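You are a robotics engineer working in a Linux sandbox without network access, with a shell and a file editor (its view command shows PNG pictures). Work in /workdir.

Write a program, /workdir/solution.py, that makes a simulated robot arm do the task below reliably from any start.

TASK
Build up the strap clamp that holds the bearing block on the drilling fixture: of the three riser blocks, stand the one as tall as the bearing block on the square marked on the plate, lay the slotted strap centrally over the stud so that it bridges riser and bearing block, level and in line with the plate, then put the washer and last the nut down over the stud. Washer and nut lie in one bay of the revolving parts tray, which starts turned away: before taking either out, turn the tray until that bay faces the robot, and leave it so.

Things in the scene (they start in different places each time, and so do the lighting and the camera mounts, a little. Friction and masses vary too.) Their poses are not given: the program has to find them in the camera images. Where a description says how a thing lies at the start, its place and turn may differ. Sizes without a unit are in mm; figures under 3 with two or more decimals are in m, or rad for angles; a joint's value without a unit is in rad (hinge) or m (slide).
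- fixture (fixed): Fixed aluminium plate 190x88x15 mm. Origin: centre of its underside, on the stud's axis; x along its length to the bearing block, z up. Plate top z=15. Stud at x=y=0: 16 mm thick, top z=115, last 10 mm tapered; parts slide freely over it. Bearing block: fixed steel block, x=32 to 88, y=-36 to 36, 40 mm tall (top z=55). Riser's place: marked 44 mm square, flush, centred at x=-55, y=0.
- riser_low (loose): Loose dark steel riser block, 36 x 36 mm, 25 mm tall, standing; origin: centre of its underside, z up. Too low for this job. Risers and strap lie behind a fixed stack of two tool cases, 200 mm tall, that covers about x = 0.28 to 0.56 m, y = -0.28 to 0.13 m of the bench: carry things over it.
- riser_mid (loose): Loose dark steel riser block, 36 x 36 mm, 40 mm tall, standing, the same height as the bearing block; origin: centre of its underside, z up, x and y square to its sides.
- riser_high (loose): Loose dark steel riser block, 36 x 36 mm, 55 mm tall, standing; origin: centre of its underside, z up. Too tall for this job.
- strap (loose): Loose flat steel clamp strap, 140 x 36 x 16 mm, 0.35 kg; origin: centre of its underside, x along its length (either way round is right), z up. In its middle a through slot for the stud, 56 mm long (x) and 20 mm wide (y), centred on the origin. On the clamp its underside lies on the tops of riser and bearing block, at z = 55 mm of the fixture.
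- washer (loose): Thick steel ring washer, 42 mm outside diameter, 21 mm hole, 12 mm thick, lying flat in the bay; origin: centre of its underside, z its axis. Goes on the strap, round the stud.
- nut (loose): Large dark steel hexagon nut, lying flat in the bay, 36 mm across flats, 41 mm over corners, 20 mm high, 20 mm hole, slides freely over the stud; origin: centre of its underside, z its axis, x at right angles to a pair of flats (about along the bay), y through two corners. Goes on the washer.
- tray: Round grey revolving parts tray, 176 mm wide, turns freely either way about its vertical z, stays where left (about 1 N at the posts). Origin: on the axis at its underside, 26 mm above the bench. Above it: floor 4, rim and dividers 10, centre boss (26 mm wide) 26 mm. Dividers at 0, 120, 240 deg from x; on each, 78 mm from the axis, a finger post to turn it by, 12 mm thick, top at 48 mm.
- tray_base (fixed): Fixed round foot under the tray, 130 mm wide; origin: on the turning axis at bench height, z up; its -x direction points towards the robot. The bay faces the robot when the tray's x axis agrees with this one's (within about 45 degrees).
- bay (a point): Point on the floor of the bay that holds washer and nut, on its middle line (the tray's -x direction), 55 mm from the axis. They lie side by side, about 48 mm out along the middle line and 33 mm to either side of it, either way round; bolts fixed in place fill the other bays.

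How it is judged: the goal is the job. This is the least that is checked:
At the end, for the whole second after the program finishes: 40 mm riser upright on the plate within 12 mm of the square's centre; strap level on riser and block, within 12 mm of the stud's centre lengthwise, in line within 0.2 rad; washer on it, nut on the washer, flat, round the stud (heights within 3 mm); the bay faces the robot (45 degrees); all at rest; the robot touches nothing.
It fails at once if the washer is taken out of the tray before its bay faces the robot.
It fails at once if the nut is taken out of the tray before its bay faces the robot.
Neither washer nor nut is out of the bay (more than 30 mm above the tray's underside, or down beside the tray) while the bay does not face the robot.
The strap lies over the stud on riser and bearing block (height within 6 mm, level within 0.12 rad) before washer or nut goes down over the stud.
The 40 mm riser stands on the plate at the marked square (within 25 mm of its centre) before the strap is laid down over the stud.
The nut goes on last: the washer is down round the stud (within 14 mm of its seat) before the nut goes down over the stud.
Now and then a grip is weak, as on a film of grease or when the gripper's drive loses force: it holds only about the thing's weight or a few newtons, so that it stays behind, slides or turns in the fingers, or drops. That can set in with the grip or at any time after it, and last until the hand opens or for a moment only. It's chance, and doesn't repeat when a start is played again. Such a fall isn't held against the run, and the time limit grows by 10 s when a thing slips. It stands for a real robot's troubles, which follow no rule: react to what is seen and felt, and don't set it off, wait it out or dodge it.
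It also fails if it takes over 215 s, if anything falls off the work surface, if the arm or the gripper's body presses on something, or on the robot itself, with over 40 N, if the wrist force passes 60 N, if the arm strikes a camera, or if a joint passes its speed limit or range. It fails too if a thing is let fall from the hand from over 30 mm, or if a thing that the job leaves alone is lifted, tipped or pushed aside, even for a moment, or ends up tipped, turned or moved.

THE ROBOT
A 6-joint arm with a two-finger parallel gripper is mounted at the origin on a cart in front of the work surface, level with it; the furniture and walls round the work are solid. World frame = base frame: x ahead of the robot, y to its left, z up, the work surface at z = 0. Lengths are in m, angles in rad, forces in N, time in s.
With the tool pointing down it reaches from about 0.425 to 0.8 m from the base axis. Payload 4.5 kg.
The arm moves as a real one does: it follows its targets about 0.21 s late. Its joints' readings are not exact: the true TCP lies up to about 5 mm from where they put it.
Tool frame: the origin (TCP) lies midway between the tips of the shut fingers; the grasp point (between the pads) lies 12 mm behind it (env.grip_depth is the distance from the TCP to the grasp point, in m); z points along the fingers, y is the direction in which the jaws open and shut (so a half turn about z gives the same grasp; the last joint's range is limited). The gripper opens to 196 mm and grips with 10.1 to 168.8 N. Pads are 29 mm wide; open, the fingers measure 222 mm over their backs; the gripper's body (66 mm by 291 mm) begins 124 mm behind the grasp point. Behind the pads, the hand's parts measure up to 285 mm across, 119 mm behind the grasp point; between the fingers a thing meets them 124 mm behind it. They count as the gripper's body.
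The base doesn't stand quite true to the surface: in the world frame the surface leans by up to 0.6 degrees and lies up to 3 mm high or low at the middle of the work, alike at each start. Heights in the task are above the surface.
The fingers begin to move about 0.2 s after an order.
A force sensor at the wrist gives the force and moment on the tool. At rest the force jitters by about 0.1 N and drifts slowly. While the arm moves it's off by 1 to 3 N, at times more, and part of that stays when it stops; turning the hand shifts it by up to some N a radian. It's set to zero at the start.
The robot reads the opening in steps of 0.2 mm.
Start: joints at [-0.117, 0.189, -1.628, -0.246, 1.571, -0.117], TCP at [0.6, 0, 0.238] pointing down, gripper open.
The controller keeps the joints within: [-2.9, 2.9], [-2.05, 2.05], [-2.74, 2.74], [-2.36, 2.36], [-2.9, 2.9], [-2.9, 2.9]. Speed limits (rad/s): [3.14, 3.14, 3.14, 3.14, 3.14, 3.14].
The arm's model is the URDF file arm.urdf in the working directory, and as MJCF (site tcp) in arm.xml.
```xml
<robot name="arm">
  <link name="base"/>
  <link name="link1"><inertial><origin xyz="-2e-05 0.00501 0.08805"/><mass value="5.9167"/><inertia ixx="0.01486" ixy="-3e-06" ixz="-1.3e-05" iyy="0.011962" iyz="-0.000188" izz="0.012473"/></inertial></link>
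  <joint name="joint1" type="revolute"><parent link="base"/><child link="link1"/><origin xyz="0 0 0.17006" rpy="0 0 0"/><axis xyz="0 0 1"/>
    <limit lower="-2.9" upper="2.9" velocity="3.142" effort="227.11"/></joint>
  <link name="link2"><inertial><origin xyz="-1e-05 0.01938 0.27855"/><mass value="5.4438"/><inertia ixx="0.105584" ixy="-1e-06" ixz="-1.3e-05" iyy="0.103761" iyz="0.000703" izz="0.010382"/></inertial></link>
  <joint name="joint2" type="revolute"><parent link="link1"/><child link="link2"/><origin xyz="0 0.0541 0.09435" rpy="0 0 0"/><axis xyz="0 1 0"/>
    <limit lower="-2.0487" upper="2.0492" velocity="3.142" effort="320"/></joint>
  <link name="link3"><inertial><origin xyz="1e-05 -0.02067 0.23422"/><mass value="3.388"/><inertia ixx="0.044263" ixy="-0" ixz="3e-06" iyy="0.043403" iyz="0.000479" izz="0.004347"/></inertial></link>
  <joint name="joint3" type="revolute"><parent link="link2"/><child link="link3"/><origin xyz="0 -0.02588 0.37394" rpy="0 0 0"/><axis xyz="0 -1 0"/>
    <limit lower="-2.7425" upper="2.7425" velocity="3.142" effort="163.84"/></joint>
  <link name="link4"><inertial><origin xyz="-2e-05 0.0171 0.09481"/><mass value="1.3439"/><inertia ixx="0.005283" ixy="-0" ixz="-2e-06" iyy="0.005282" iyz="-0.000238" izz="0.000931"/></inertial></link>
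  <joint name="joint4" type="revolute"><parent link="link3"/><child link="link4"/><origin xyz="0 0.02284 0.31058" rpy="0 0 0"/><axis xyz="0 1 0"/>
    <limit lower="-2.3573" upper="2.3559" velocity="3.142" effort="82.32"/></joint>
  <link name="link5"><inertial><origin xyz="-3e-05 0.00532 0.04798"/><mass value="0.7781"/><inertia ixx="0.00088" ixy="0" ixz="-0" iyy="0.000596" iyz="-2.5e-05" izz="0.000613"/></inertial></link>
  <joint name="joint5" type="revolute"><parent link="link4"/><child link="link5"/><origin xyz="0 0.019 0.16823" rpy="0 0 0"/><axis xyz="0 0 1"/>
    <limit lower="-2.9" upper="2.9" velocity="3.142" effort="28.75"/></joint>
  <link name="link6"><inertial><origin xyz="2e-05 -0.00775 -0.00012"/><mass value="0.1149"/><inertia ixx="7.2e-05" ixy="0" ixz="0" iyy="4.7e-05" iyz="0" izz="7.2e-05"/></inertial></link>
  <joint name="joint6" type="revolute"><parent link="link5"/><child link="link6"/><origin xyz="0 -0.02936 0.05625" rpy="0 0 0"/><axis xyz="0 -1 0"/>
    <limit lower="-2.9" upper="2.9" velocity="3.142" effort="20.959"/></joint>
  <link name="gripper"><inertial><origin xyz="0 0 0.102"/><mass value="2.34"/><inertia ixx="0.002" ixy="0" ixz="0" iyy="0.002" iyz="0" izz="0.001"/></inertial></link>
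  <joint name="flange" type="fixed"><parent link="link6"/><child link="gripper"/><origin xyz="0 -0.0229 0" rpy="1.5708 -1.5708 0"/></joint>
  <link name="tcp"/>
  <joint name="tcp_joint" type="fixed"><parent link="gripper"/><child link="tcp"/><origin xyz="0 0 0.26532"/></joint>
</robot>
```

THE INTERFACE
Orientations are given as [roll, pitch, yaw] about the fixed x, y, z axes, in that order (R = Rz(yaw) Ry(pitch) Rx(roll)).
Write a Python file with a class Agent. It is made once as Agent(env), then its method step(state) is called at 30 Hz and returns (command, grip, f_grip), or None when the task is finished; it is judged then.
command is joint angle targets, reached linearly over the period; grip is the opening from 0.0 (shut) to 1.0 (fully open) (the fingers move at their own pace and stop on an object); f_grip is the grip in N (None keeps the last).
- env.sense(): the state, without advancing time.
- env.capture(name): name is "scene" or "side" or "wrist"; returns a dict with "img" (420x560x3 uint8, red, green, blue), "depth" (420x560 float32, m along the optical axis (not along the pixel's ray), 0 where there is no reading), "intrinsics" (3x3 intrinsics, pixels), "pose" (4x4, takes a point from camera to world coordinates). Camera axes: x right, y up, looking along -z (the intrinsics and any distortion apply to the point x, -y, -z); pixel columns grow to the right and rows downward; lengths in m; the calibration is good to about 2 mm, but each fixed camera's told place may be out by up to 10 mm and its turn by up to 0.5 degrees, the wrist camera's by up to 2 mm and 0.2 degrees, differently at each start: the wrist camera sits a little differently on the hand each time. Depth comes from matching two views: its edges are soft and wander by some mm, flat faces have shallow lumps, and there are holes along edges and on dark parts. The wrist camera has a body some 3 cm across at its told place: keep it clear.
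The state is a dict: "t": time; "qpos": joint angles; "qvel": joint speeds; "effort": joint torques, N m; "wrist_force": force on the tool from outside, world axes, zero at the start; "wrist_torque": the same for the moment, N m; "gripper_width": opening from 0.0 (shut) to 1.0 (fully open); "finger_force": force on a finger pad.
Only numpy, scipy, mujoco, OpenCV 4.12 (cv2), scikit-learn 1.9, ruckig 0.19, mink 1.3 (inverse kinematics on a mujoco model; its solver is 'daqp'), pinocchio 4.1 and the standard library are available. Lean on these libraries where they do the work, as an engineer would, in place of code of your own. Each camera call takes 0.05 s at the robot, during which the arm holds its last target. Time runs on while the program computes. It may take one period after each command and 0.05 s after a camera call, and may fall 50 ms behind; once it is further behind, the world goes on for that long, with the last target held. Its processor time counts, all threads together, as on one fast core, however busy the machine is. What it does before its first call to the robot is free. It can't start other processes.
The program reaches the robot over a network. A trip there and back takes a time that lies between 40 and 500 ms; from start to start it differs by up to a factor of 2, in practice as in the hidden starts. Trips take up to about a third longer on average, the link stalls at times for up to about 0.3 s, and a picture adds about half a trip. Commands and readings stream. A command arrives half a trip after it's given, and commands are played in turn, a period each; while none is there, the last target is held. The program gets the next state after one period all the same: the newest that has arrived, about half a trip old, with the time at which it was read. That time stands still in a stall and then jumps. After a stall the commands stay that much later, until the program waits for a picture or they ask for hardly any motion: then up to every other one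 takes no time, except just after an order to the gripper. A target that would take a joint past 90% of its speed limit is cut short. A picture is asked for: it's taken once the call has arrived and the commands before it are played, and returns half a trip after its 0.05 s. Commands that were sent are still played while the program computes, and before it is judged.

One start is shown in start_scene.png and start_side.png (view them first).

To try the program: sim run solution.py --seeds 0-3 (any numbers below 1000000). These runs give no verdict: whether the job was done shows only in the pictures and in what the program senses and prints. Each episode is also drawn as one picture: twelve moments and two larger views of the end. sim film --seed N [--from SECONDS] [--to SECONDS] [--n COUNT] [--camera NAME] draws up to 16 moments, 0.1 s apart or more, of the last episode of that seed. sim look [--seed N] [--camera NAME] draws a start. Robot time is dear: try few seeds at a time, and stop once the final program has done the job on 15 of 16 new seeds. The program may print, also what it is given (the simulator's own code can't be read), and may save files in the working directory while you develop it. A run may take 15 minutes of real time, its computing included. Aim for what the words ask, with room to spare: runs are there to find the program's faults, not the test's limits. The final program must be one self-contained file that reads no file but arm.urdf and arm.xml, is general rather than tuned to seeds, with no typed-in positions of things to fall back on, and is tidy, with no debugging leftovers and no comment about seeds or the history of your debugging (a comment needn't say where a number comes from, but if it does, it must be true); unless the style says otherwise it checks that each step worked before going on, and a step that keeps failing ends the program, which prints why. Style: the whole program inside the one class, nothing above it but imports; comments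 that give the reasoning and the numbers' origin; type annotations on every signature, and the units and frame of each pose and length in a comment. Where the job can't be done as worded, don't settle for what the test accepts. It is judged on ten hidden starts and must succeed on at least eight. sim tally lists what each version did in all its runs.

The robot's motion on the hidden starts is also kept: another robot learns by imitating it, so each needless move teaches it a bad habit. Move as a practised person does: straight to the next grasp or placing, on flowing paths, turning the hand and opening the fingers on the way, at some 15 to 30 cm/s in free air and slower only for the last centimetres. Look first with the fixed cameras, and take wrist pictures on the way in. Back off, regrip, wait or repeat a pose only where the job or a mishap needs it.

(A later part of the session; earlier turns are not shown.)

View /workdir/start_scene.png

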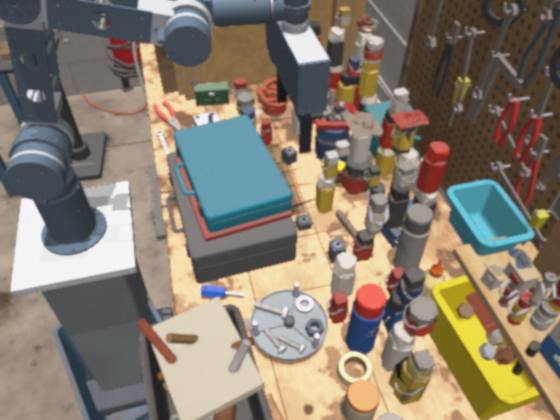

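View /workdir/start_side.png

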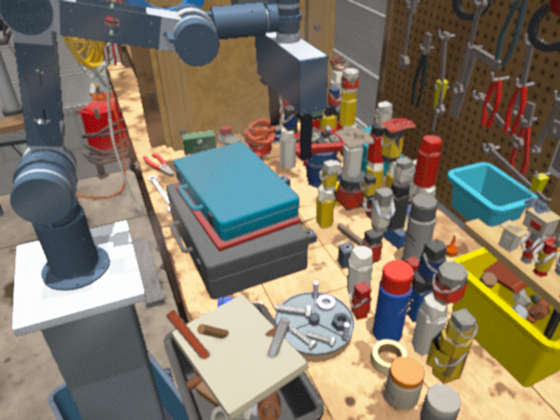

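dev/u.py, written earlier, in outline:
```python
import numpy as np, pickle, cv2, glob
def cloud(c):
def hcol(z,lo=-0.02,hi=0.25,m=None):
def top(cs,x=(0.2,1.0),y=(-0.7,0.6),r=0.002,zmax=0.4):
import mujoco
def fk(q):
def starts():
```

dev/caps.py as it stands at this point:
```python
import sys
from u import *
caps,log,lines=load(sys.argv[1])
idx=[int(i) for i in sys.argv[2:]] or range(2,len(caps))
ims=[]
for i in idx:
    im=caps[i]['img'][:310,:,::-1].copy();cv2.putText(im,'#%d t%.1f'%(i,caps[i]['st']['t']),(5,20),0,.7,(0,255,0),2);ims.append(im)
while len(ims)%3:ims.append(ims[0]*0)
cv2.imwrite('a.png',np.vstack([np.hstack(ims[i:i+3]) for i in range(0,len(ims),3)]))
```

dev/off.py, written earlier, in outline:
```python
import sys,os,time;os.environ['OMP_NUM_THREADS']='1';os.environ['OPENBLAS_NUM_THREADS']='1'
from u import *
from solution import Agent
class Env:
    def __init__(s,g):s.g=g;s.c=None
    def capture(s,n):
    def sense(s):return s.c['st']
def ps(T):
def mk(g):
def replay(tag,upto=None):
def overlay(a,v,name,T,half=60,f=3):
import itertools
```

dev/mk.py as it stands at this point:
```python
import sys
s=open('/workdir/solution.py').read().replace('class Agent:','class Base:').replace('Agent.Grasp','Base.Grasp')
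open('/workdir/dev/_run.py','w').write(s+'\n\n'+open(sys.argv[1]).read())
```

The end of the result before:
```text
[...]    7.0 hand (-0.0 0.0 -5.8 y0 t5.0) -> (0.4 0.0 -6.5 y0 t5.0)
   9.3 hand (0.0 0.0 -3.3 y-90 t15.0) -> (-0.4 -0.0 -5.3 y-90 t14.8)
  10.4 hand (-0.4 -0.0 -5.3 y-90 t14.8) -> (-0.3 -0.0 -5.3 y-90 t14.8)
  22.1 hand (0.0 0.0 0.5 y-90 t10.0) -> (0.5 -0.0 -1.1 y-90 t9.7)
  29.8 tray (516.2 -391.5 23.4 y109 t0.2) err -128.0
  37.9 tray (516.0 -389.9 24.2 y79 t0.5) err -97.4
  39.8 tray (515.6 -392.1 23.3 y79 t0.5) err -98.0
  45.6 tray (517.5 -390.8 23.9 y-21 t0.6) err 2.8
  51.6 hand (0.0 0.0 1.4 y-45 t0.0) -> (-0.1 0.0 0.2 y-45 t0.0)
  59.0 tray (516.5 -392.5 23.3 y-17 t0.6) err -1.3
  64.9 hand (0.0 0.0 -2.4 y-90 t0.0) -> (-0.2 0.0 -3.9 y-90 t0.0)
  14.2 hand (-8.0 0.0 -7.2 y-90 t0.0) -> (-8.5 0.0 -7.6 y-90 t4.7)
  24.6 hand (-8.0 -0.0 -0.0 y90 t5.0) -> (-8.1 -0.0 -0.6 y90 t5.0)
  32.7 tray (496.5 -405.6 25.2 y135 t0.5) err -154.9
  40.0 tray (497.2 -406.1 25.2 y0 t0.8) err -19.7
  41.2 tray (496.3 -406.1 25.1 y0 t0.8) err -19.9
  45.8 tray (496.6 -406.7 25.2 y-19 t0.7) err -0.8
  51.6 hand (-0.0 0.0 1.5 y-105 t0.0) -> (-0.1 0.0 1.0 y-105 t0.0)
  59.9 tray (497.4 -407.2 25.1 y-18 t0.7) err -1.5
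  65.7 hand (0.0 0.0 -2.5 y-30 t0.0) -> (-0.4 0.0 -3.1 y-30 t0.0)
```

```bash
cd /workdir; cat data/r_*1818.txt; echo; cat data/r_*1819.txt; echo; cat data/r_*1824.txt; cat > dev/tr.py <<'E'
import sys
from u import *
caps,log,_=load(sys.argv[1]);n=int(sys.argv[4]) if len(sys.argv)>4 else 2
for st,r,T,h in log[::n]:
    if float(sys.argv[2])<st['t']<float(sys.argv[3]): print('%.2f'%st['t'],(fk(st['qpos'])[:3,3]*1e3).round(1),(T[:3,3]*1e3).round(1),st['wrist_force'].round(1),'w %.1f ff %.1f'%(st['gripper_width']*196,st['finger_force']),h)
E
cd dev; python tr.py 1818 13.6 15; python tr.py 1819 32 35 3;  python tr.py 1824 34.5 38.5 3; python caps.py 1818
```

View /workdir/pics/film_21_21.png

View /workdir/dev/a.png

```text
   0.0 #2 find riser (620.0 -44.6 19.1 y-1 t0.3) 0.87
   0.0 #2 find strap (609.6 230.5 8.2 y93 t0.3) 0.82
   0.0 grasp (620.4 -44.6 13.3 y-1 t4.8) open 48 False
   1.9   move 1.9s to (611.3 -44.8 123.0 y-1 t4.8) ok=True Fmax [1.3 2.  3.5] w 61.6 ff 0.0
   2.2 #3 find riser (620.9 -43.1 19.8 y-2 t0.3) 0.98
   2.2 grasp (621.4 -43.1 14.0 y-2 t4.8) open 48 False
   3.5   move 1.3s to (621.4 -43.1 14.0 y-2 t4.8) ok=True Fmax [1.1 1.8 3. ] w 47.9 ff 0.0
   6.7   move 2.5s to (422.6 225.9 200.0 y76 t0.0) ok=True Fmax [1.8 3.2 5.1] w 35.8 ff 18.0
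   7.0 #4 find riser (426.6 224.3 207.8 y76 t4.7) 0.98
   7.0 hand (-0.0 0.0 -5.8 y0 t5.0) -> (0.4 0.0 -6.5 y0 t5.0)
   7.0 #4 find fixture (457.5 283.2 0.0 y83 t0.3) 
   9.0   move 2.0s to (450.9 228.7 29.0 y83 t5.0) ok=True Fmax [2.2 1.3 5.2] w 35.8 ff 18.0
  11.1   move 0.9s to (450.2 219.1 138.5 y83 t5.0) ok=True Fmax [1.4 1.  2.7] w 47.7 ff 0.0
  11.3 fixture (456.9 283.1 0.8 y83 t0.2)
  11.3 #5 find riser (450.7 229.5 35.6 y82 t0.3) 0.96
  11.3 ** riser is in place
  11.3 grasp (601.5 218.1 9.9 y3 t14.8) open 171 False
  13.3   move 1.9s to (572.2 216.2 121.1 y3 t14.8) ok=True Fmax [1.9 1.6 1.8] w 170.9 ff 0.0
  13.5 #6 find strap (610.7 228.0 8.2 y92 t0.2) 1.00
  13.5 grasp (602.5 215.7 10.0 y2 t14.8) open 171 False

   0.0 #2 find riser (643.3 -296.6 17.0 y53 t0.3) 0.98
   0.0 #2 find strap (604.0 193.6 6.8 y90 t0.3) 0.96
   0.0 grasp (644.0 -297.1 13.8 y-37 t14.7) open 48 False
   3.0   move 3.0s to (616.5 -276.6 144.3 y-37 t14.7) ok=True Fmax [1.5 3.3 3. ] w 47.9 ff 0.0
   3.3 #3 find riser (645.3 -293.9 17.5 y53 t0.3) 0.98
   3.3 grasp (645.9 -294.4 14.3 y-37 t14.8) open 48 False
   4.7   move 1.4s to (645.9 -294.4 14.3 y-37 t14.8) ok=True Fmax [1.  1.3 3.1] w 47.9 ff 0.0
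   8.9   move 3.3s to (421.7 288.8 200.0 y-74 t0.0) ok=True Fmax [1.9 2.8 4.8] w 35.8 ff 18.0
   9.3 #4 find riser (425.5 286.0 207.2 y15 t14.7) 1.00
   9.3 hand (0.0 0.0 -3.3 y-90 t15.0) -> (-0.4 -0.0 -5.3 y-90 t14.8)
   9.3 #4 find fixture None 
  10.1   move 0.8s to (435.0 333.3 200.0 y-71 t0.0) ok=True Fmax [1.4 2.9 3.4] w 35.8 ff 18.0
  10.4 #5 find riser (436.1 331.8 205.6 y19 t15.0) 1.00
  10.4 hand (-0.4 -0.0 -5.3 y-90 t14.8) -> (-0.3 -0.0 -5.3 y-90 t14.8)
  10.4 #5 find fixture (453.2 273.6 -0.8 y92 t0.2) 
  12.6   move 2.2s to (455.8 217.0 29.7 y-87 t14.8) ok=True Fmax [2.  2.7 4.8] w 35.8 ff 18.0
  14.9   move 1.0s to (454.9 247.5 145.7 y-87 t14.8) ok=True Fmax [1.1 1.8 2.7] w 47.7 ff 0.0
  15.2 fixture (452.7 273.4 -0.5 y93 t0.6)
  15.2 #6 find riser (458.2 217.1 35.1 y1 t0.3) 1.00
  15.2 ** riser is in place
  15.2 grasp (603.7 181.6 9.0 y-0 t4.9) open 171 False
  17.4   move 2.2s to (594.4 181.1 118.6 y-0 t4.9) ok=True Fmax [2.4 2.1 3.1] w 170.9 ff 0.0
  17.7 #7 find strap (604.3 191.1 7.4 y90 t0.2) 0.99
  17.7 grasp (604.2 191.1 7.9 y-0 t9.8) open 152 False
  19.1   move 1.4s to (604.2 191.1 7.9 y-0 t9.8) ok=True Fmax [1.1 1.1 3.4] w 152.1 ff 0.0
  21.8   move 1.8s to (453.3 274.8 148.5 y3 t9.7) ok=True Fmax [2.1 1.8 5.7] w 139.6 ff 18.0
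  22.1 #8 find strap (455.6 274.7 152.0 y92 t0.5) 1.00
  22.1 hand (0.0 0.0 0.5 y-90 t10.0) -> (0.5 -0.0 -1.1 y-90 t9.7)
  23.8   move 1.7s to (452.7 274.0 61.9 y3 t9.5) ok=True Fmax [0.7 1.2 5.3] w 139.6 ff 18.0
  26.0   move 0.9s to (434.6 274.1 170.4 y3 t9.5) ok=True Fmax [1.1 1.4 2.8] w 151.5 ff 0.0
  26.4 fixture (452.5 275.2 -0.6 y92 t0.2)
  26.4 #9 find strap (454.3 275.0 62.4 y93 t0.2) 1.00
  26.4 ** strap is in place
  29.4   move 3.0s to (491.6 -361.3 200.0 y-52 t0.0) ok=True Fmax [2.7 2.5 1.9] w 21.9 ff 0.0
  29.8 #10 find washer (573.6 -389.9 32.0 y22 t0.5) 0.91
  29.8 #10 find nut (537.7 -446.3 36.2 y134 t0.5) 0.92
  29.8 tray (516.2 -391.5 23.4 y109 t0.2) err -128.0
  32.0   move 2.2s to (465.5 -450.9 59.2 y-82 t0.0) ok=True Fmax [1.3 2.1 1.9] w 21.9 ff 0.0
  34.2   move 1.5s to (500.8 -315.2 59.7 y-82 t0.0) ok=True Fmax [11.  10.7  9.4] w 0.4 ff 0.4
  34.8 ** tray turned by -128 degrees
  34.8 grasp (482.1 -437.8 33.4 y-16 t0.3) open 49 False
  36.2   move 1.4s to (481.7 -438.2 143.4 y-16 t0.3) ok=True Fmax [1.4 2.3 2.5] w 49.1 ff 0.0
  36.6 #11 find washer (542.6 -442.9 32.7 y55 t0.6) 1.00
  36.6 grasp (542.6 -442.9 34.2 y-5 t0.6) open 49 False
  37.5   move 0.9s to (543.0 -443.9 144.2 y-5 t0.6) ok=True Fmax [2.3 1.2 0.8] w 49.1 ff 0.0
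  37.9 #12 find washer (541.6 -443.2 32.9 y55 t0.5) 0.98
  37.9 tray (516.0 -389.9 24.2 y79 t0.5) err -97.4
  37.9 ** the bay does not face the robot yet
  39.4   move 1.6s to (511.8 -360.2 200.0 y-82 t0.0) ok=True Fmax [1.5 2.4 1.2] w 21.9 ff 0.0
  39.8 #13 find washer (541.9 -445.3 31.9 y80 t0.5) 0.98
  39.8 #13 find nut (478.1 -435.9 36.8 y71 t0.5) 0.97
  39.8 tray (515.6 -392.1 23.3 y79 t0.5) err -98.0
  41.8   move 2.0s to (442.3 -418.2 59.6 y-82 t0.0) ok=True Fmax [1.6 1.6 3. ] w 21.9 ff 0.0
  43.7   move 1.3s to (500.5 -315.9 59.9 y-82 t0.0) ok=True Fmax [22.9 18.8 22.4] w 11.7 ff 10.1
  44.2 ** tray turned by -98 degrees
  44.2 grasp (459.4 -410.7 34.2 y-63 t0.4) open 54 False
  45.2   move 1.1s to (460.0 -411.2 144.2 y-63 t0.4) ok=True Fmax [2.1 2.7 2.6] w 53.7 ff 0.0
  45.6 #14 find washer (461.6 -410.0 33.1 y-18 t0.6) 0.89
  45.6 tray (517.5 -390.8 23.9 y-21 t0.6) err 2.8
  45.6 grasp (461.6 -410.0 34.6 y-63 t0.6) open 54 False
  47.0   move 1.4s to (461.6 -410.0 34.6 y-63 t0.6) ok=True Fmax [0.9 1.6 3. ] w 54.1 ff 0.0
  51.3   move 3.4s to (453.0 275.1 152.3 y-58 t0.2) ok=True Fmax [2.1 2.6 4.1] w 40.8 ff 18.0
  51.6 #15 find washer (453.6 273.5 154.1 y-13 t0.2) 0.89
  51.6 hand (0.0 0.0 1.4 y-45 t0.0) -> (-0.1 0.0 0.2 y-45 t0.0)
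  53.1   move 1.4s to (452.8 275.0 77.1 y-58 t0.2) ok=True Fmax [0.7 1.5 2.6] w 40.8 ff 18.0
  55.3   move 0.9s to (453.1 275.0 187.1 y-58 t0.2) ok=True Fmax [1.2 1.1 3.2] w 52.7 ff 0.0
  55.6 fixture (452.5 274.8 -0.6 y93 t0.1)
  55.6 #16 find washer (455.0 275.9 76.5 y-13 t0.3) 0.83
  55.6 ** washer is in place
  55.6 grasp (477.6 -348.8 35.0 y-117 t0.4) open 48 False
  58.7   move 3.1s to (478.2 -349.3 145.0 y-117 t0.4) ok=True Fmax [2.  2.5 2.9] w 47.9 ff 0.0
  59.0 #17 find nut (477.4 -349.3 37.8 y-26 t0.6) 0.98
  59.0 tray (516.5 -392.5 23.3 y-17 t0.6) err -1.3
  59.0 grasp (477.4 -349.2 35.4 y-116 t0.6) open 48 False
  60.4   move 1.4s to (477.4 -349.2 35.4 y-116 t0.6) ok=True Fmax [1.9 1.5 2.8] w 47.9 ff 0.0
  64.5   move 3.3s to (452.5 274.6 152.4 y-117 t0.1) ok=True Fmax [2.  3.6 3.4] w 35.8 ff 18.0
  64.9 #18 find nut (453.4 272.3 158.4 y-29 t0.2) 0.95
  64.9 hand (0.0 0.0 -2.4 y-90 t0.0) -> (-0.2 0.0 -3.9 y-90 t0.0)
  66.0   move 1.2s to (452.4 274.5 89.0 y-117 t0.1) ok=True Fmax [1.7 2.6 2.8] w 35.8 ff 18.0
  68.2   move 0.9s to (452.5 274.4 199.0 y-117 t0.1) ok=True Fmax [1.5 1.9 2.7] w 47.7 ff 0.0
  68.6 fixture (452.4 274.2 -0.9 y93 t0.5)
  68.6 #19 find nut (453.7 274.7 93.0 y-26 t0.4) 0.73
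  68.6 ** nut is in place
  68.6 ** the clamp is built

   0.0 #2 find riser None 
   0.0 #2 find strap (632.2 209.3 8.5 y66 t0.4) 1.00
   2.8   move 2.8s to (411.3 248.3 200.0 y63 t0.0) ok=True Fmax [2.7 3.5 1.9] w 196.0 ff 0.0
   3.0 #3 find riser None 
   5.9   move 2.9s to (342.9 -364.1 200.0 y76 t0.0) ok=True Fmax [3.  4.1 1.7] w 196.0 ff 0.0
   6.1 #4 find riser (629.4 -323.7 18.9 y164 t0.4) 0.39
   6.1 grasp (631.7 -315.1 14.5 y74 t10.3) open 48 False
   7.9   move 1.7s to (625.3 -340.3 157.1 y74 t10.3) ok=True Fmax [4.6 2.4 0.9] w 47.9 ff 0.0
   8.1 #5 find riser (628.1 -322.8 19.1 y164 t5.2) 0.70
   8.1 grasp (618.7 -311.2 13.0 y74 t5.2) open 67 False
   9.8   move 1.7s to (618.7 -311.2 13.0 y74 t5.2) ok=True Fmax [3.1 2.9 2.7] w 67.0 ff 0.0
  14.0   move 3.3s to (550.9 310.0 200.0 y92 t0.0) ok=True Fmax [3.2 4.  5.7] w 36.2 ff 17.7
  14.2 #6 find riser (551.8 298.3 208.0 y-178 t5.1) 1.00
  14.2 hand (-8.0 0.0 -7.2 y-90 t0.0) -> (-8.5 0.0 -7.6 y-90 t4.7)
  14.2 #6 find fixture (510.3 306.3 1.5 y83 t0.1) 
  16.3   move 2.0s to (504.9 260.7 30.0 y83 t4.8) ok=True Fmax [4.1 3.  4.2] w 36.2 ff 17.7
  17.8   move 0.9s to (503.9 251.5 139.6 y83 t4.8) ok=True Fmax [2.6 2.3 2.8] w 48.1 ff 0.0
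  18.0 fixture (510.7 307.1 1.4 y83 t0.2)
  18.0 #7 find riser (503.3 250.9 36.3 y172 t0.3) 0.91
  18.0 ** riser is in place
  18.0 grasp (632.0 209.3 10.8 y156 t4.6) open 152 False
  19.9   move 1.9s to (620.9 214.1 160.3 y156 t4.6) ok=True Fmax [4.1 1.8 1.7] w 152.1 ff 0.0
  20.2 #8 find strap (632.8 207.5 8.7 y66 t0.3) 0.95
  20.2 grasp (625.5 210.8 8.0 y156 t4.7) open 147 False
  22.1   move 1.9s to (625.5 210.8 8.0 y156 t4.7) ok=True Fmax [4.2 1.1 3. ] w 147.1 ff 0.0
  24.4   move 1.6s to (503.3 308.1 154.2 y173 t4.8) ok=True Fmax [6.2 2.1 7.2] w 139.6 ff 18.0
  24.6 #9 find strap (513.4 304.5 155.3 y83 t0.4) 0.96
  24.6 hand (-8.0 -0.0 -0.0 y90 t5.0) -> (-8.1 -0.0 -0.6 y90 t5.0)
  26.4   move 1.8s to (502.9 308.1 63.6 y173 t4.8) ok=True Fmax [4.7 1.1 6.7] w 139.6 ff 18.0
  27.9   move 0.9s to (493.7 309.3 173.2 y173 t4.8) ok=True Fmax [4.  1.1 2.8] w 151.5 ff 0.0
  28.2 fixture (511.1 306.3 1.4 y84 t0.7)
  28.2 #10 find strap (511.0 307.2 64.0 y83 t0.2) 0.96
  28.2 ** strap is in place
  32.5   move 4.3s to (491.8 -370.2 200.0 y-84 t0.0) ok=True Fmax [4.9 3.4 2. ] w 21.9 ff 0.0
  32.7 #11 find washer (552.2 -393.1 33.9 y6 t0.7) 0.88
  32.7 #11 find nut (527.7 -455.7 37.6 y88 t0.7) 0.93
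  32.7 tray (496.5 -405.6 25.2 y135 t0.5) err -154.9
  34.8   move 2.0s to (571.9 -385.4 61.1 y-84 t0.0) ok=True Fmax [3.3 3.1 2.3] w 21.9 ff 0.0
  37.6   move 2.2s to (437.2 -456.4 61.0 y-84 t0.0) ok=True Fmax [19.1 31.5 11.1] w 0.4 ff 3.7
  38.1 ** tray turned by 205 degrees
  39.8   move 1.7s to (422.7 -448.9 200.0 y16 t0.0) ok=True Fmax [2.3 3.2 2.4] w 21.9 ff 0.0
  40.0 #12 find washer (446.9 -435.1 34.1 y-149 t0.6) 0.87
  40.0 tray (497.2 -406.1 25.2 y0 t0.8) err -19.7
  40.0 ** the bay does not face the robot yet
  40.9   move 0.9s to (467.3 -409.1 200.0 y6 t0.0) ok=True Fmax [1.9 1.1 0.6] w 21.9 ff 0.0
  41.2 #13 find washer (446.7 -435.5 34.1 y162 t0.6) 0.89
  41.2 #13 find nut (450.4 -369.1 38.9 y102 t0.6) 0.93
  41.2 tray (496.3 -406.1 25.1 y0 t0.8) err -19.9
  43.0   move 1.9s to (457.7 -474.3 60.2 y6 t0.0) ok=True Fmax [0.9 1.6 2.6] w 21.9 ff 0.0
  44.1   move 0.6s to (437.0 -457.1 60.5 y6 t0.0) ok=True Fmax [5.1 7.8 5.7] w 11.6 ff 10.1
  44.5 ** tray turned by -20 degrees
  44.5 grasp (439.7 -416.9 35.9 y37 t0.8) open 54 False
  45.5   move 1.0s to (440.7 -418.0 145.9 y37 t0.8) ok=True Fmax [1.2 1.7 2.3] w 53.9 ff 0.0
  45.8 #14 find washer (440.4 -417.8 34.4 y142 t0.6) 0.96
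  45.8 tray (496.6 -406.7 25.2 y-19 t0.7) err -0.8
  45.8 grasp (440.4 -417.8 36.0 y37 t0.6) open 54 False
  47.1   move 1.4s to (440.4 -417.8 36.0 y37 t0.6) ok=True Fmax [1.5 2.1 2.4] w 54.1 ff 0.0
  51.4   move 3.6s to (512.7 305.5 154.4 y39 t0.7) ok=True Fmax [2.7 3.2 3.3] w 40.4 ff 18.0
  51.6 #15 find washer (512.2 303.0 155.1 y144 t0.2) 0.80
  51.6 hand (-0.0 0.0 1.5 y-105 t0.0) -> (-0.1 0.0 1.0 y-105 t0.0)
  53.1   move 1.4s to (512.0 306.0 79.9 y39 t0.7) ok=True Fmax [1.5 1.9 2.7] w 40.4 ff 18.0
  54.6   move 0.9s to (513.1 305.4 189.9 y39 t0.7) ok=True Fmax [1.3 1.9 2.6] w 52.4 ff 0.0
  54.8 fixture (510.3 306.2 1.7 y83 t0.2)
  54.8 #16 find washer None 
  54.8 ** washer: it did not come to rest in its place
  54.8 grasp (511.9 305.9 75.8 y-21 t0.7) open 54 False
  56.1   move 1.3s to (513.0 305.4 185.8 y-21 t0.7) ok=True Fmax [1.  1.5 1.1] w 54.1 ff 0.0
  56.3 #17 find washer (513.8 305.8 78.8 y144 t0.4) 0.56
  56.3 ** washer is in place
  56.3 grasp (465.8 -355.7 39.2 y52 t10.2) open 48 False
  59.7   move 3.3s to (454.9 -371.9 147.5 y52 t10.2) ok=True Fmax [2.8 1.7 3.5] w 47.9 ff 0.0
  59.9 #18 find nut (464.4 -356.9 39.3 y86 t0.4) 0.97
  59.9 tray (497.4 -407.2 25.1 y-18 t0.7) err -1.5
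  59.9 grasp (464.4 -356.9 36.7 y56 t0.4) open 48 False
  61.3   move 1.4s to (464.4 -356.9 36.7 y56 t0.4) ok=True Fmax [2.1 2.1 3. ] w 47.9 ff 0.0
  65.5   move 3.4s to (510.6 305.8 149.6 y53 t0.2) ok=True Fmax [2.9 4.  4.5] w 35.8 ff 18.0
  65.7 #19 find nut (509.8 302.5 154.3 y82 t0.4) 0.91
  65.7 hand (0.0 0.0 -2.5 y-30 t0.0) -> (-0.4 0.0 -3.1 y-30 t0.0)
  66.8   move 1.1s to (510.7 306.3 92.1 y53 t0.2) ok=True Fmax [1.6 1.9 3.7] w 35.8 ff 18.0
  68.3   move 0.9s to (510.9 306.0 202.1 y53 t0.2) ok=True Fmax [1.7 1.9 2.9] w 47.7 ff 0.0
  68.5 fixture (509.6 306.2 1.5 y83 t0.3)
  68.5 #20 find nut (509.3 305.0 94.5 y81 t0.3) 0.67
  68.5 ** nut is in place
  68.5 ** the clamp is built
13.97 [572.2 216.2 121.2] [572.4 216.2 120.3] [ 0.8 -0.1  0.3] w 170.9 ff 0.0 None
14.04 [572.2 216.2 121.1] [573.3 216.  117.4] [ 0.6 -0.1  0. ] w 170.9 ff 0.0 None
14.11 [572.2 216.2 121.1] [575.1 215.7 111.3] [ 0.7 -0.2  0.3] w 170.9 ff 0.0 None
14.18 [572.5 216.3 120.8] [577.9 215.4 101.7] [0.7 0.  1.1] w 170.9 ff 0.0 None
14.23 [573.2 216.4 119.5] [581.5 215.1  88.9] [-0.1  0.3  2. ] w 170.9 ff 0.0 None
14.31 [575.1 216.7 114.9] [585.6 215.   73.8] [-0.8  0.2  2.7] w 170.9 ff 0.0 None
32.08 [ 465.4 -450.7   63.2] [ 465.5 -450.9   59.2] [-0.3  0.4 -0.6] w 21.9 ff 0.0 None
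32.17 [ 465.4 -450.9   61.1] [ 465.5 -450.9   59.2] [ 0.1  0.8 -0.3] w 21.9 ff 0.0 None
32.27 [ 465.5 -451.    60.1] [ 465.5 -450.9   59.2] [-0.1  0.2 -0.1] w 21.9 ff 0.0 None
32.38 [ 465.5 -451.    59.7] [ 465.5 -450.9   59.2] [ 0.2  0.  -0.1] w 21.9 ff 0.0 None
32.48 [ 465.5 -451.    59.5] [ 465.5 -450.9   59.2] [ 0.  -0.1  0. ] w 8.3 ff 0.0 None
32.57 [ 465.5 -451.    59.4] [ 465.5 -450.9   59.2] [0.  0.1 0.2] w 1.2 ff 0.0 None
32.67 [ 465.5 -451.    59.3] [ 465.5 -450.9   59.2] [-0.1  0.1  0.2] w 0.4 ff 0.0 None
32.77 [ 465.5 -450.9   59.3] [ 464.9 -450.4   59.2] [-0.2  0.1  0.4] w 0.4 ff 0.0 None
32.88 [ 465.5 -450.9   59.2] [ 460.7 -446.4   59.2] [-0.2  0.1  0.3] w 0.4 ff 0.0 None
32.98 [ 465.5 -450.9   59.2] [ 452.7 -436.9   59.3] [0.  0.2 0.5] w 0.4 ff 0.0 None
33.08 [ 464.6 -450.    58.4] [ 445.2 -424.    59.4] [ 1.1 -0.8 -0.2] w 0.4 ff 0.0 None
33.17 [ 460.5 -445.8   58.1] [ 440.4 -409.9   59.4] [ 0.6 -1.   0. ] w 0.4 ff 0.0 None
33.27 [ 453.4 -436.7   58.3] [ 438.3 -395.    59.5] [-0.3 -0.9 -0.1] w 0.4 ff 0.0 None
33.37 [ 447.1 -425.    58.5] [ 439.1 -380.1   59.5] [-0.2  0.7  0.4] w 0.4 ff 0.0 None
33.48 [ 442.  -409.7   58.6] [ 442.7 -365.5   59.6] [-0.4  0.7 -0.3] w 0.4 ff 0.0 None
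33.58 [ 440.2 -395.    58.7] [ 449.1 -352.    59.6] [-0.1  0.9 -0.4] w 0.4 ff 0.0 None
33.67 [ 441.1 -380.4   58.8] [ 457.9 -339.9   59.7] [-0.5  0.2  1.3] w 0.4 ff 0.0 None
33.77 [ 444.5 -367.9   59.3] [ 468.9 -329.7   59.7] [-3.1 -2.5  1.2] w 0.4 ff 0.5 None
33.88 [ 452.2 -354.1   60.2] [ 481.6 -321.8   59.7] [-0.3  0.2  1.2] w 0.4 ff 0.3 None
33.98 [ 460.3 -341.5   59.8] [ 493.5 -317.1   59.7] [-0.   1.5  0.3] w 0.4 ff 0.0 None
34.08 [ 470.7 -331.5   60. ] [ 499.7 -315.4   59.7] [-0.7  0.9  1.1] w 0.4 ff 0.5 None
34.16 [ 481.  -325.1   60.1] [ 500.8 -315.2   59.7] [-0.4  0.5  0.5] w 0.4 ff 0.5 None
34.27 [ 491.8 -319.6   60. ] [ 500.8 -315.2   59.7] [ 0.7  0.1 -0.1] w 0.4 ff 0.4 None
34.37 [ 496.8 -317.1   59.9] [ 500.8 -315.2   59.7] [ 0.2 -0.4  0.2] w 0.4 ff 0.4 None
34.48 [ 499.1 -316.    59.7] [ 500.8 -315.2   59.7] [-0.6 -0.1  0.1] w 0.4 ff 0.4 None
34.58 [ 500.  -315.6   59.7] [ 500.8 -315.2   59.7] [-0.7 -0.   0.4] w 0.4 ff 0.4 None
34.67 [ 500.3 -315.5   59.7] [ 500.8 -315.2   59.7] [-1.9 -1.3  0.6] w 3.1 ff 0.9 None
34.77 [ 500.5 -315.4   59.7] [ 500.8 -315.2   59.7] [-0.1  0.3  0. ] w 17.3 ff 0.0 None
34.88 [ 500.7 -315.2   59.7] [ 500.8 -315.4   61.6] [-0.8 -0.5  0.1] w 21.6 ff 0.4 None
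34.97 [ 500.8 -315.2   59.7] [ 500.6 -316.4   69.7] [-1.  -0.6  0.1] w 21.9 ff 0.5 None
34.60 [ 572.4 -386.    74.8] [ 571.9 -385.4   62.8] [-1.2 -2.2  0.3] w 21.9 ff 0.0 None
34.70 [ 572.  -385.7   69. ] [ 571.9 -385.4   61.2] [-1.3 -1.8 -0.5] w 21.9 ff 0.0 None
34.79 [ 571.8 -385.5   65. ] [ 571.9 -385.4   61.1] [-1.3 -1.8 -0.9] w 21.9 ff 0.0 None
34.89 [ 571.8 -385.5   62.8] [ 571.9 -385.4   61.1] [-1.1 -2.2 -0.2] w 21.9 ff 0.0 None
35.00 [ 571.9 -385.5   61.9] [ 571.9 -385.4   61.1] [-0.7 -2.4  0. ] w 21.9 ff 0.0 None
35.09 [ 571.9 -385.5   61.6] [ 571.9 -385.4   61.1] [-1.1 -2.4  0.1] w 21.8 ff 0.0 None
35.20 [ 571.9 -385.5   61.4] [ 571.9 -385.4   61.1] [-1.  -2.2  0.3] w 5.8 ff 0.0 None
35.29 [ 571.9 -385.5   61.3] [ 571.9 -385.4   61.1] [-1.2 -2.4  0.2] w 0.8 ff 0.0 None
35.39 [ 571.8 -385.5   61.2] [ 571.9 -385.4   61.1] [-1.2 -2.3  0.1] w 0.4 ff 0.0 None
35.50 [ 571.9 -385.4   61.2] [ 571.3 -383.5   61.2] [-1.4 -2.2 -0.1] w 0.4 ff 0.0 None
35.60 [ 571.9 -385.4   61.1] [ 568.6 -375.8   61.2] [-1.3 -2.4  0.1] w 0.4 ff 0.0 None
35.69 [ 571.3 -384.1   60.3] [ 562.1 -363.6   61.3] [-0.5 -3.4 -0.6] w 0.4 ff 0.0 None
35.79 [ 568.7 -378.4   59.9] [ 552.9 -351.9   61.4] [  3.8 -13.   -2.4] w 0.4 ff 3.7 None
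35.90 [ 561.  -368.3   60.2] [ 541.5 -342.1   61.6] [ -6.1 -10.2  -1.1] w 0.6 ff 3.9 None
35.99 [ 550.9 -359.9   60.3] [ 528.5 -334.7   61.6] [-10.4 -17.7  -4.6] w 0.6 ff 7.6 None
36.09 [ 538.  -352.7   60.5] [ 514.3 -329.9   61.7] [-10.7 -31.5 -11.1] w 0.6 ff 13.9 None
36.20 [ 528.9 -339.3   61.2] [ 499.4 -328.    61.8] [ 1.3 -0.7  0.5] w 0.4 ff 0.0 None
36.29 [ 517.4 -332.5   61.1] [ 484.5 -328.9   61.8] [ 0.6 -3.1  0.9] w 0.4 ff 0.0 None
36.40 [ 502.2 -329.8   61.4] [ 470.  -332.6   61.8] [ 1.5 -3.3  0. ] w 0.4 ff 0.8 None
36.50 [ 487.7 -330.4   61.5] [ 456.5 -339.1   61.8] [ 0.9 -2.9 -0.1] w 0.4 ff 1.0 None
36.59 [ 474.9 -333.4   61.7] [ 444.4 -348.    61.8] [ 1.5 -3.9 -0.1] w 0.4 ff 1.3 None
36.69 [ 461.6 -339.4   61.9] [ 434.3 -359.    61.7] [ 4.2 -5.4 -1.6] w 0.4 ff 2.4 None
36.79 [ 450.2 -348.2   62.6] [ 426.5 -371.8   61.7] [ 11.  -10.9  -4.9] w 0.4 ff 5.9 None
36.89 [ 440.5 -357.8   62.5] [ 421.3 -385.8   61.6] [ 6.  -0.5  1.9] w 0.4 ff 2.5 None
37.00 [ 430.2 -370.3   61.8] [ 418.8 -400.6   61.5] [-0.3 -0.3 -0.5] w 0.4 ff 1.2 None
37.09 [ 425.  -382.7   61.6] [ 419.2 -415.5   61.3] [-0.2 -0.2 -0.4] w 0.4 ff 0.6 None
37.20 [ 422.  -398.4   61.6] [ 422.5 -430.2   61.2] [-0.4 -0.4  0.7] w 0.4 ff 0.7 None
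37.29 [ 421.7 -411.9   61.4] [ 428.3 -443.6   61.1] [-1.2 -0.8 -0.5] w 0.4 ff 0.0 None
37.39 [ 425.  -425.7   61.4] [ 434.4 -452.9   61. ] [ 1.1  1.1 -0.1] w 0.4 ff 1.8 None
37.49 [ 429.7 -439.    61.2] [ 437.  -456.2   61. ] [4.1 1.2 0.4] w 0.4 ff 2.1 None
37.59 [ 434.1 -447.6   61.1] [ 437.2 -456.4   61. ] [4.4 3.4 1. ] w 0.4 ff 2.9 None
37.70 [ 437.7 -451.1   61. ] [ 437.2 -456.4   61. ] [5.9 7.1 2.1] w 0.4 ff 4.6 None
37.80 [ 439.3 -452.4   60.9] [ 437.2 -456.4   61. ] [6.8 9.2 3.3] w 0.6 ff 5.2 None
37.90 [ 440.  -453.    60.9] [ 437.2 -456.4   61. ] [7.1 9.5 3. ] w 0.6 ff 5.5 None
37.99 [ 439.5 -453.9   60.9] [ 437.2 -456.4   61. ] [1.5 3.5 1.6] w 4.0 ff 2.5 None
38.09 [ 437.  -456.4   61. ] [ 437.2 -456.4   61.2] [-1.8 -2.   0.2] w 18.7 ff 0.2 None
38.19 [ 436.7 -456.7   60.9] [ 437.2 -456.4   64.8] [-2.  -1.3  0.3] w 21.6 ff 0.3 None
38.30 [ 436.7 -456.7   60.9] [ 437.1 -456.4   75.6] [-1.4 -1.7  0.3] w 21.9 ff 0.1 None
38.40 [ 436.3 -456.2   62.5] [ 436.7 -456.2   92.5] [-1.3 -1.9 -2. ] w 21.9 ff 0.0 None
```

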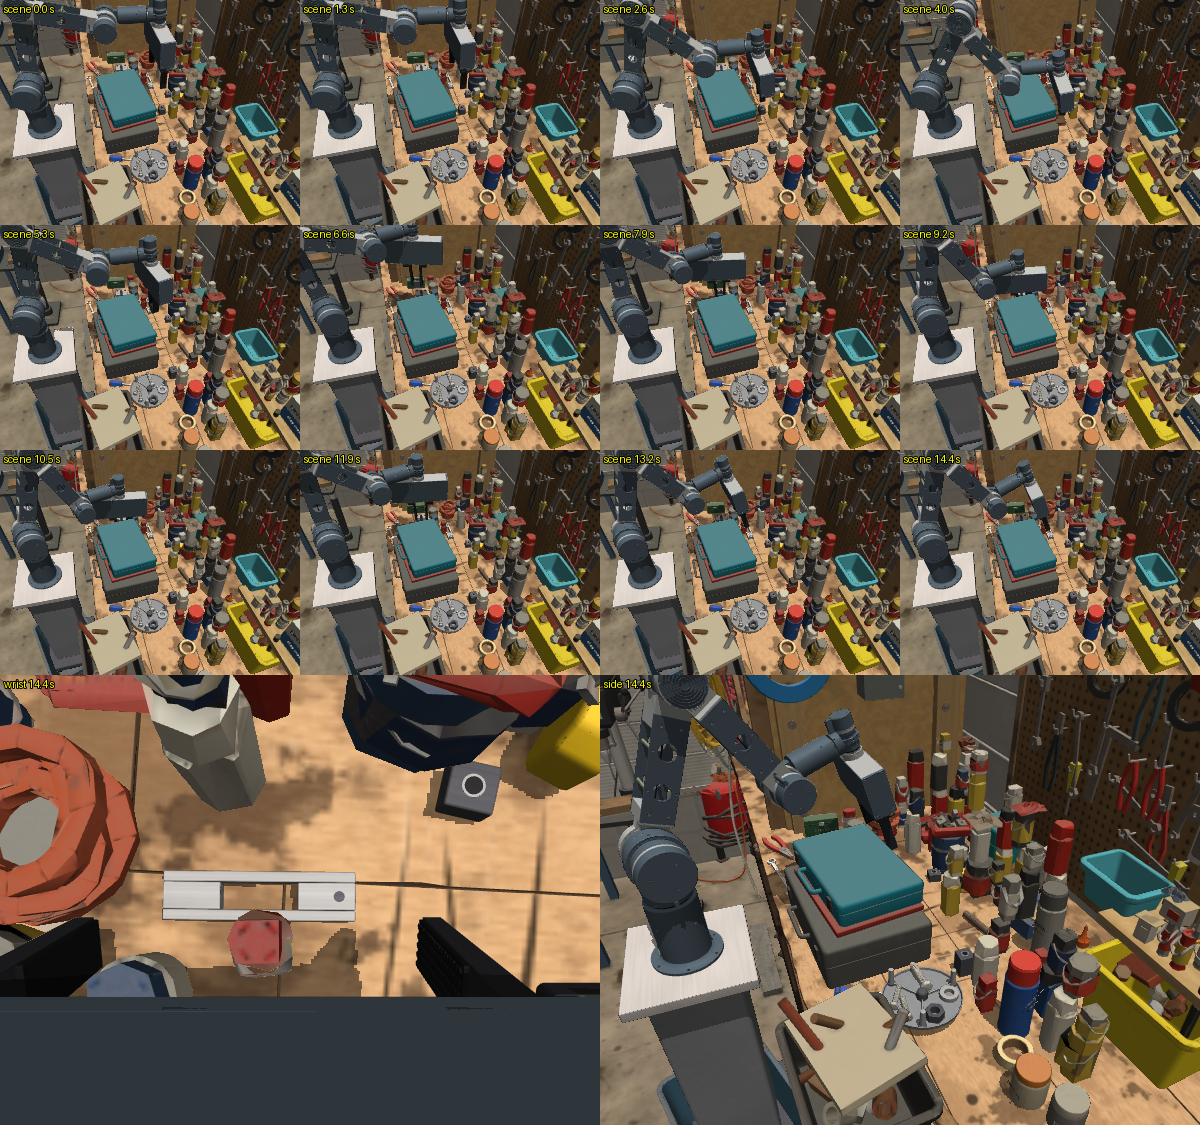

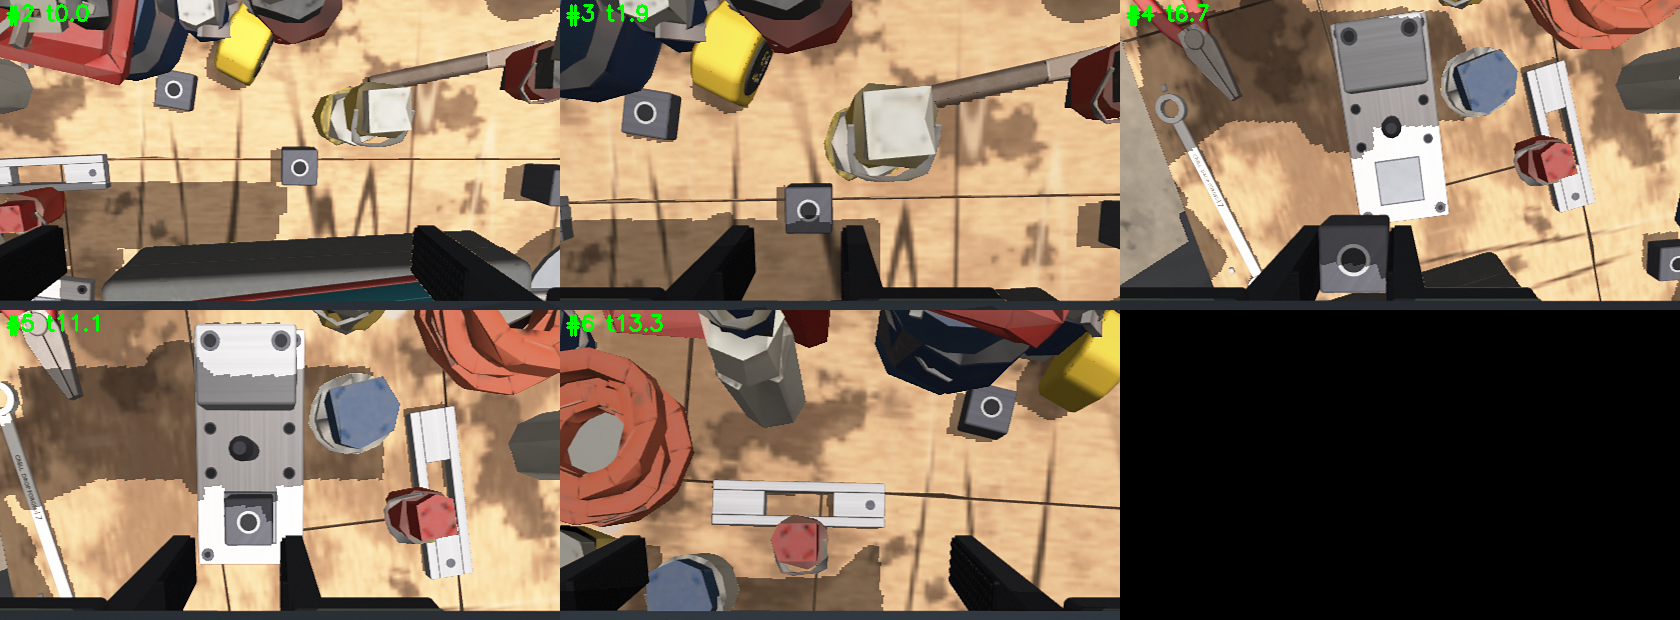

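```bash
cd /workdir/dev; cat > t10.py <<'E'
from off import *
for i,a,v,c in replay('1818'): pass
caps,log,_=load('1818')
for l in log[-4:]: print(l[0]['t'],ps(fk(l[0]['qpos'])),l[0]['wrist_force'],l[0]['wrist_torque'])
T=fk(log[-1][0]['qpos']);T[:3,3]+=T[:3,2]*.018
im=plan(a,(.56,.22),[(T,.171)],S=.2,k=2,hi=.22)
ims=[im]
for tag,k in (('1819',10),('1824',11)):
    for i,a,v,c in replay(tag):
        if i==k:
            for n in ('washer','nut'):a.poses[n]=a.find(n,v)
            print(ps(a.poses['tray']));a.measure_tray(v,['washer','nut']);print(ps(a.poses['tray']))
            im=v.image[...,::-1].copy();an=np.radians([0,120,240]);px,_=a.project(v,a.apply(a.poses['tray'],np.c_[.078*np.cos(an),.078*np.sin(an),[.048]*3]))
            for p in px:cv2.circle(im,tuple(p.astype(int)),6,(0,0,255),1)
            ims.append(cv2.resize(im[:400,80:480],None,fx=2,fy=2));break
cv2.imwrite('dev/a.png',np.hstack(ims))
E
python t10.py
```

View /workdir/dev/a.png

```text
14.2333 (573.2 216.4 119.5 yaw 2.8 tilt 14.8) [-0.1421  0.2757  1.9739] [-0.0605  0.7197 -0.0154]
14.275 (574.1 216.6 117.4 yaw 2.8 tilt 14.9) [-0.5563  0.5014  2.4421] [-0.0234  0.7232  0.0047]
14.3083 (575.1 216.7 114.9 yaw 2.8 tilt 14.9) [-0.8082  0.1559  2.7005] [-0.0206  0.7011  0.0144]
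14.3417 (576.4 216.7 111.4 yaw 2.8 tilt 14.9) [-0.0067  0.4269  2.1692] [-0.034   0.7049 -0.0108]
(510.0 -385.0 21.1 yaw 0.0 tilt 0.0)
(516.2 -391.5 23.4 yaw 109.4 tilt 0.2)
(495.0 -400.0 23.7 yaw 0.0 tilt 0.0)
(496.5 -405.6 25.2 yaw 135.3 tilt 0.5)
```

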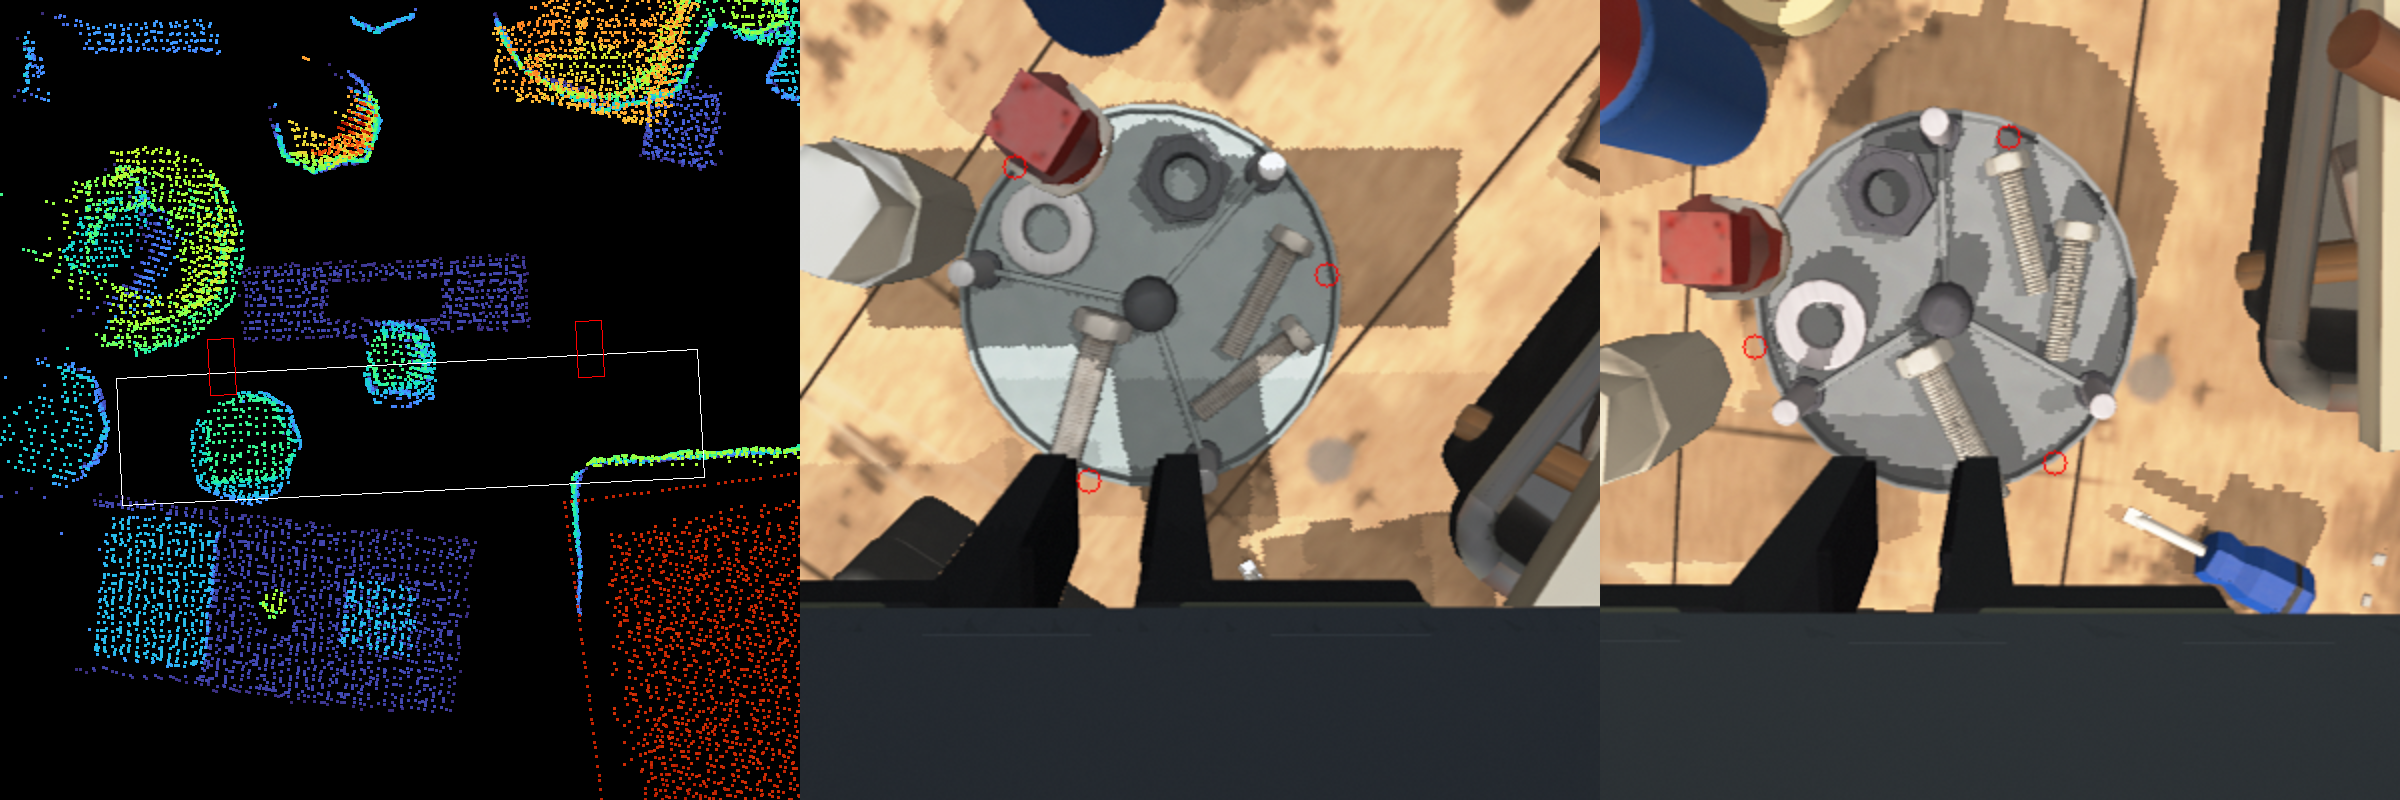

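```bash
cd /workdir; cat > dev/probe.py <<'E'
class Agent(Base):
    def creep(s,d,n,step=.0008):
        yield from s.wait(lambda:False,.6)
        f0=s.state['wrist_force'].copy();m0=s.state['wrist_torque'].copy()
        for k in range(n):
            s.tool[:3,3]+=d*step;s.joints=s.inverse(s.tool)
            yield from s.wait(lambda:False,.42)
            f=s.state['wrist_force']-f0
            if np.linalg.norm(f)>3:break
        print('tcp',s.tool[:3,3].round(4),'F',f.round(1),'M',(s.state['wrist_torque']-m0).round(2))
        s.tool[:3,3]-=d*.003;s.joints=s.inverse(s.tool)
        yield from s.wait(lambda:False,.5)
    def run(s):
        s.survey()
        R=Rotation.from_rotvec([0,-np.radians(14.9),0]).as_matrix()@s.yaw(np.radians(2.8))@s.DOWN
        yield from s.travel(s.frame(R,(.5722,.2162,.15)),.171)
        yield from s.travel(s.frame(R,(.576,.2167,.112)),.171)
        yield from s.creep(R[:,2],25)
        for xy in ((.543,.297),(.64,.312),(.70,.25)):
            yield from s.travel(s.viewpoint(np.array(xy)),0.0); yield from s.wait(lambda:False,.3); s.look()
            P=s.nearby(s.obstacles,np.array(xy),0.015);h=np.percentile(P[:,2],90);print(xy,h)
            yield from s.travel(s.frame(s.yaw(1.5)@s.DOWN,(*xy,h+0.008)),0.0,into=np.array([0,0,1.]))
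            yield from s.creep(np.array([0,0,-1.]),17,.001)
E
python dev/mk.py dev/probe.py; sim run dev/_run.py --seeds 21
```

```text
seed 21: ran (45.23 s, 0.45 s of it while the program computed)
  peaks (forces smoothed over 0.04 s; joint_speed as a share of its limit): {'wrist_N': 11.33, 'joint_speed': 0.51}
  printed:
    tcp [0.5781 0.2167 0.1043] F [-6.1 -3.1  8.2] M [-0.05  1.08  0.36]
    (0.543, 0.297) 0.08626543805003166
    tcp [0.543  0.297  0.0773] F [ 0.2 -0.5  0.1] M [ 0.01 -0.01  0.01]
    (0.64, 0.312) 0.12387477457523347
    tcp [0.64   0.312  0.1149] F [-0.1 -0.3  0.1] M [ 0.01 -0.01 -0.01]
    (0.7, 0.25) 0.21324516832828522
    tcp [0.7    0.25   0.2042] F [-0.1 -0.2 -0.1] M [ 0.01 -0.    0.01]
seed 21 drawn, picture: /workdir/pics/film_22_21.png
1 run
```

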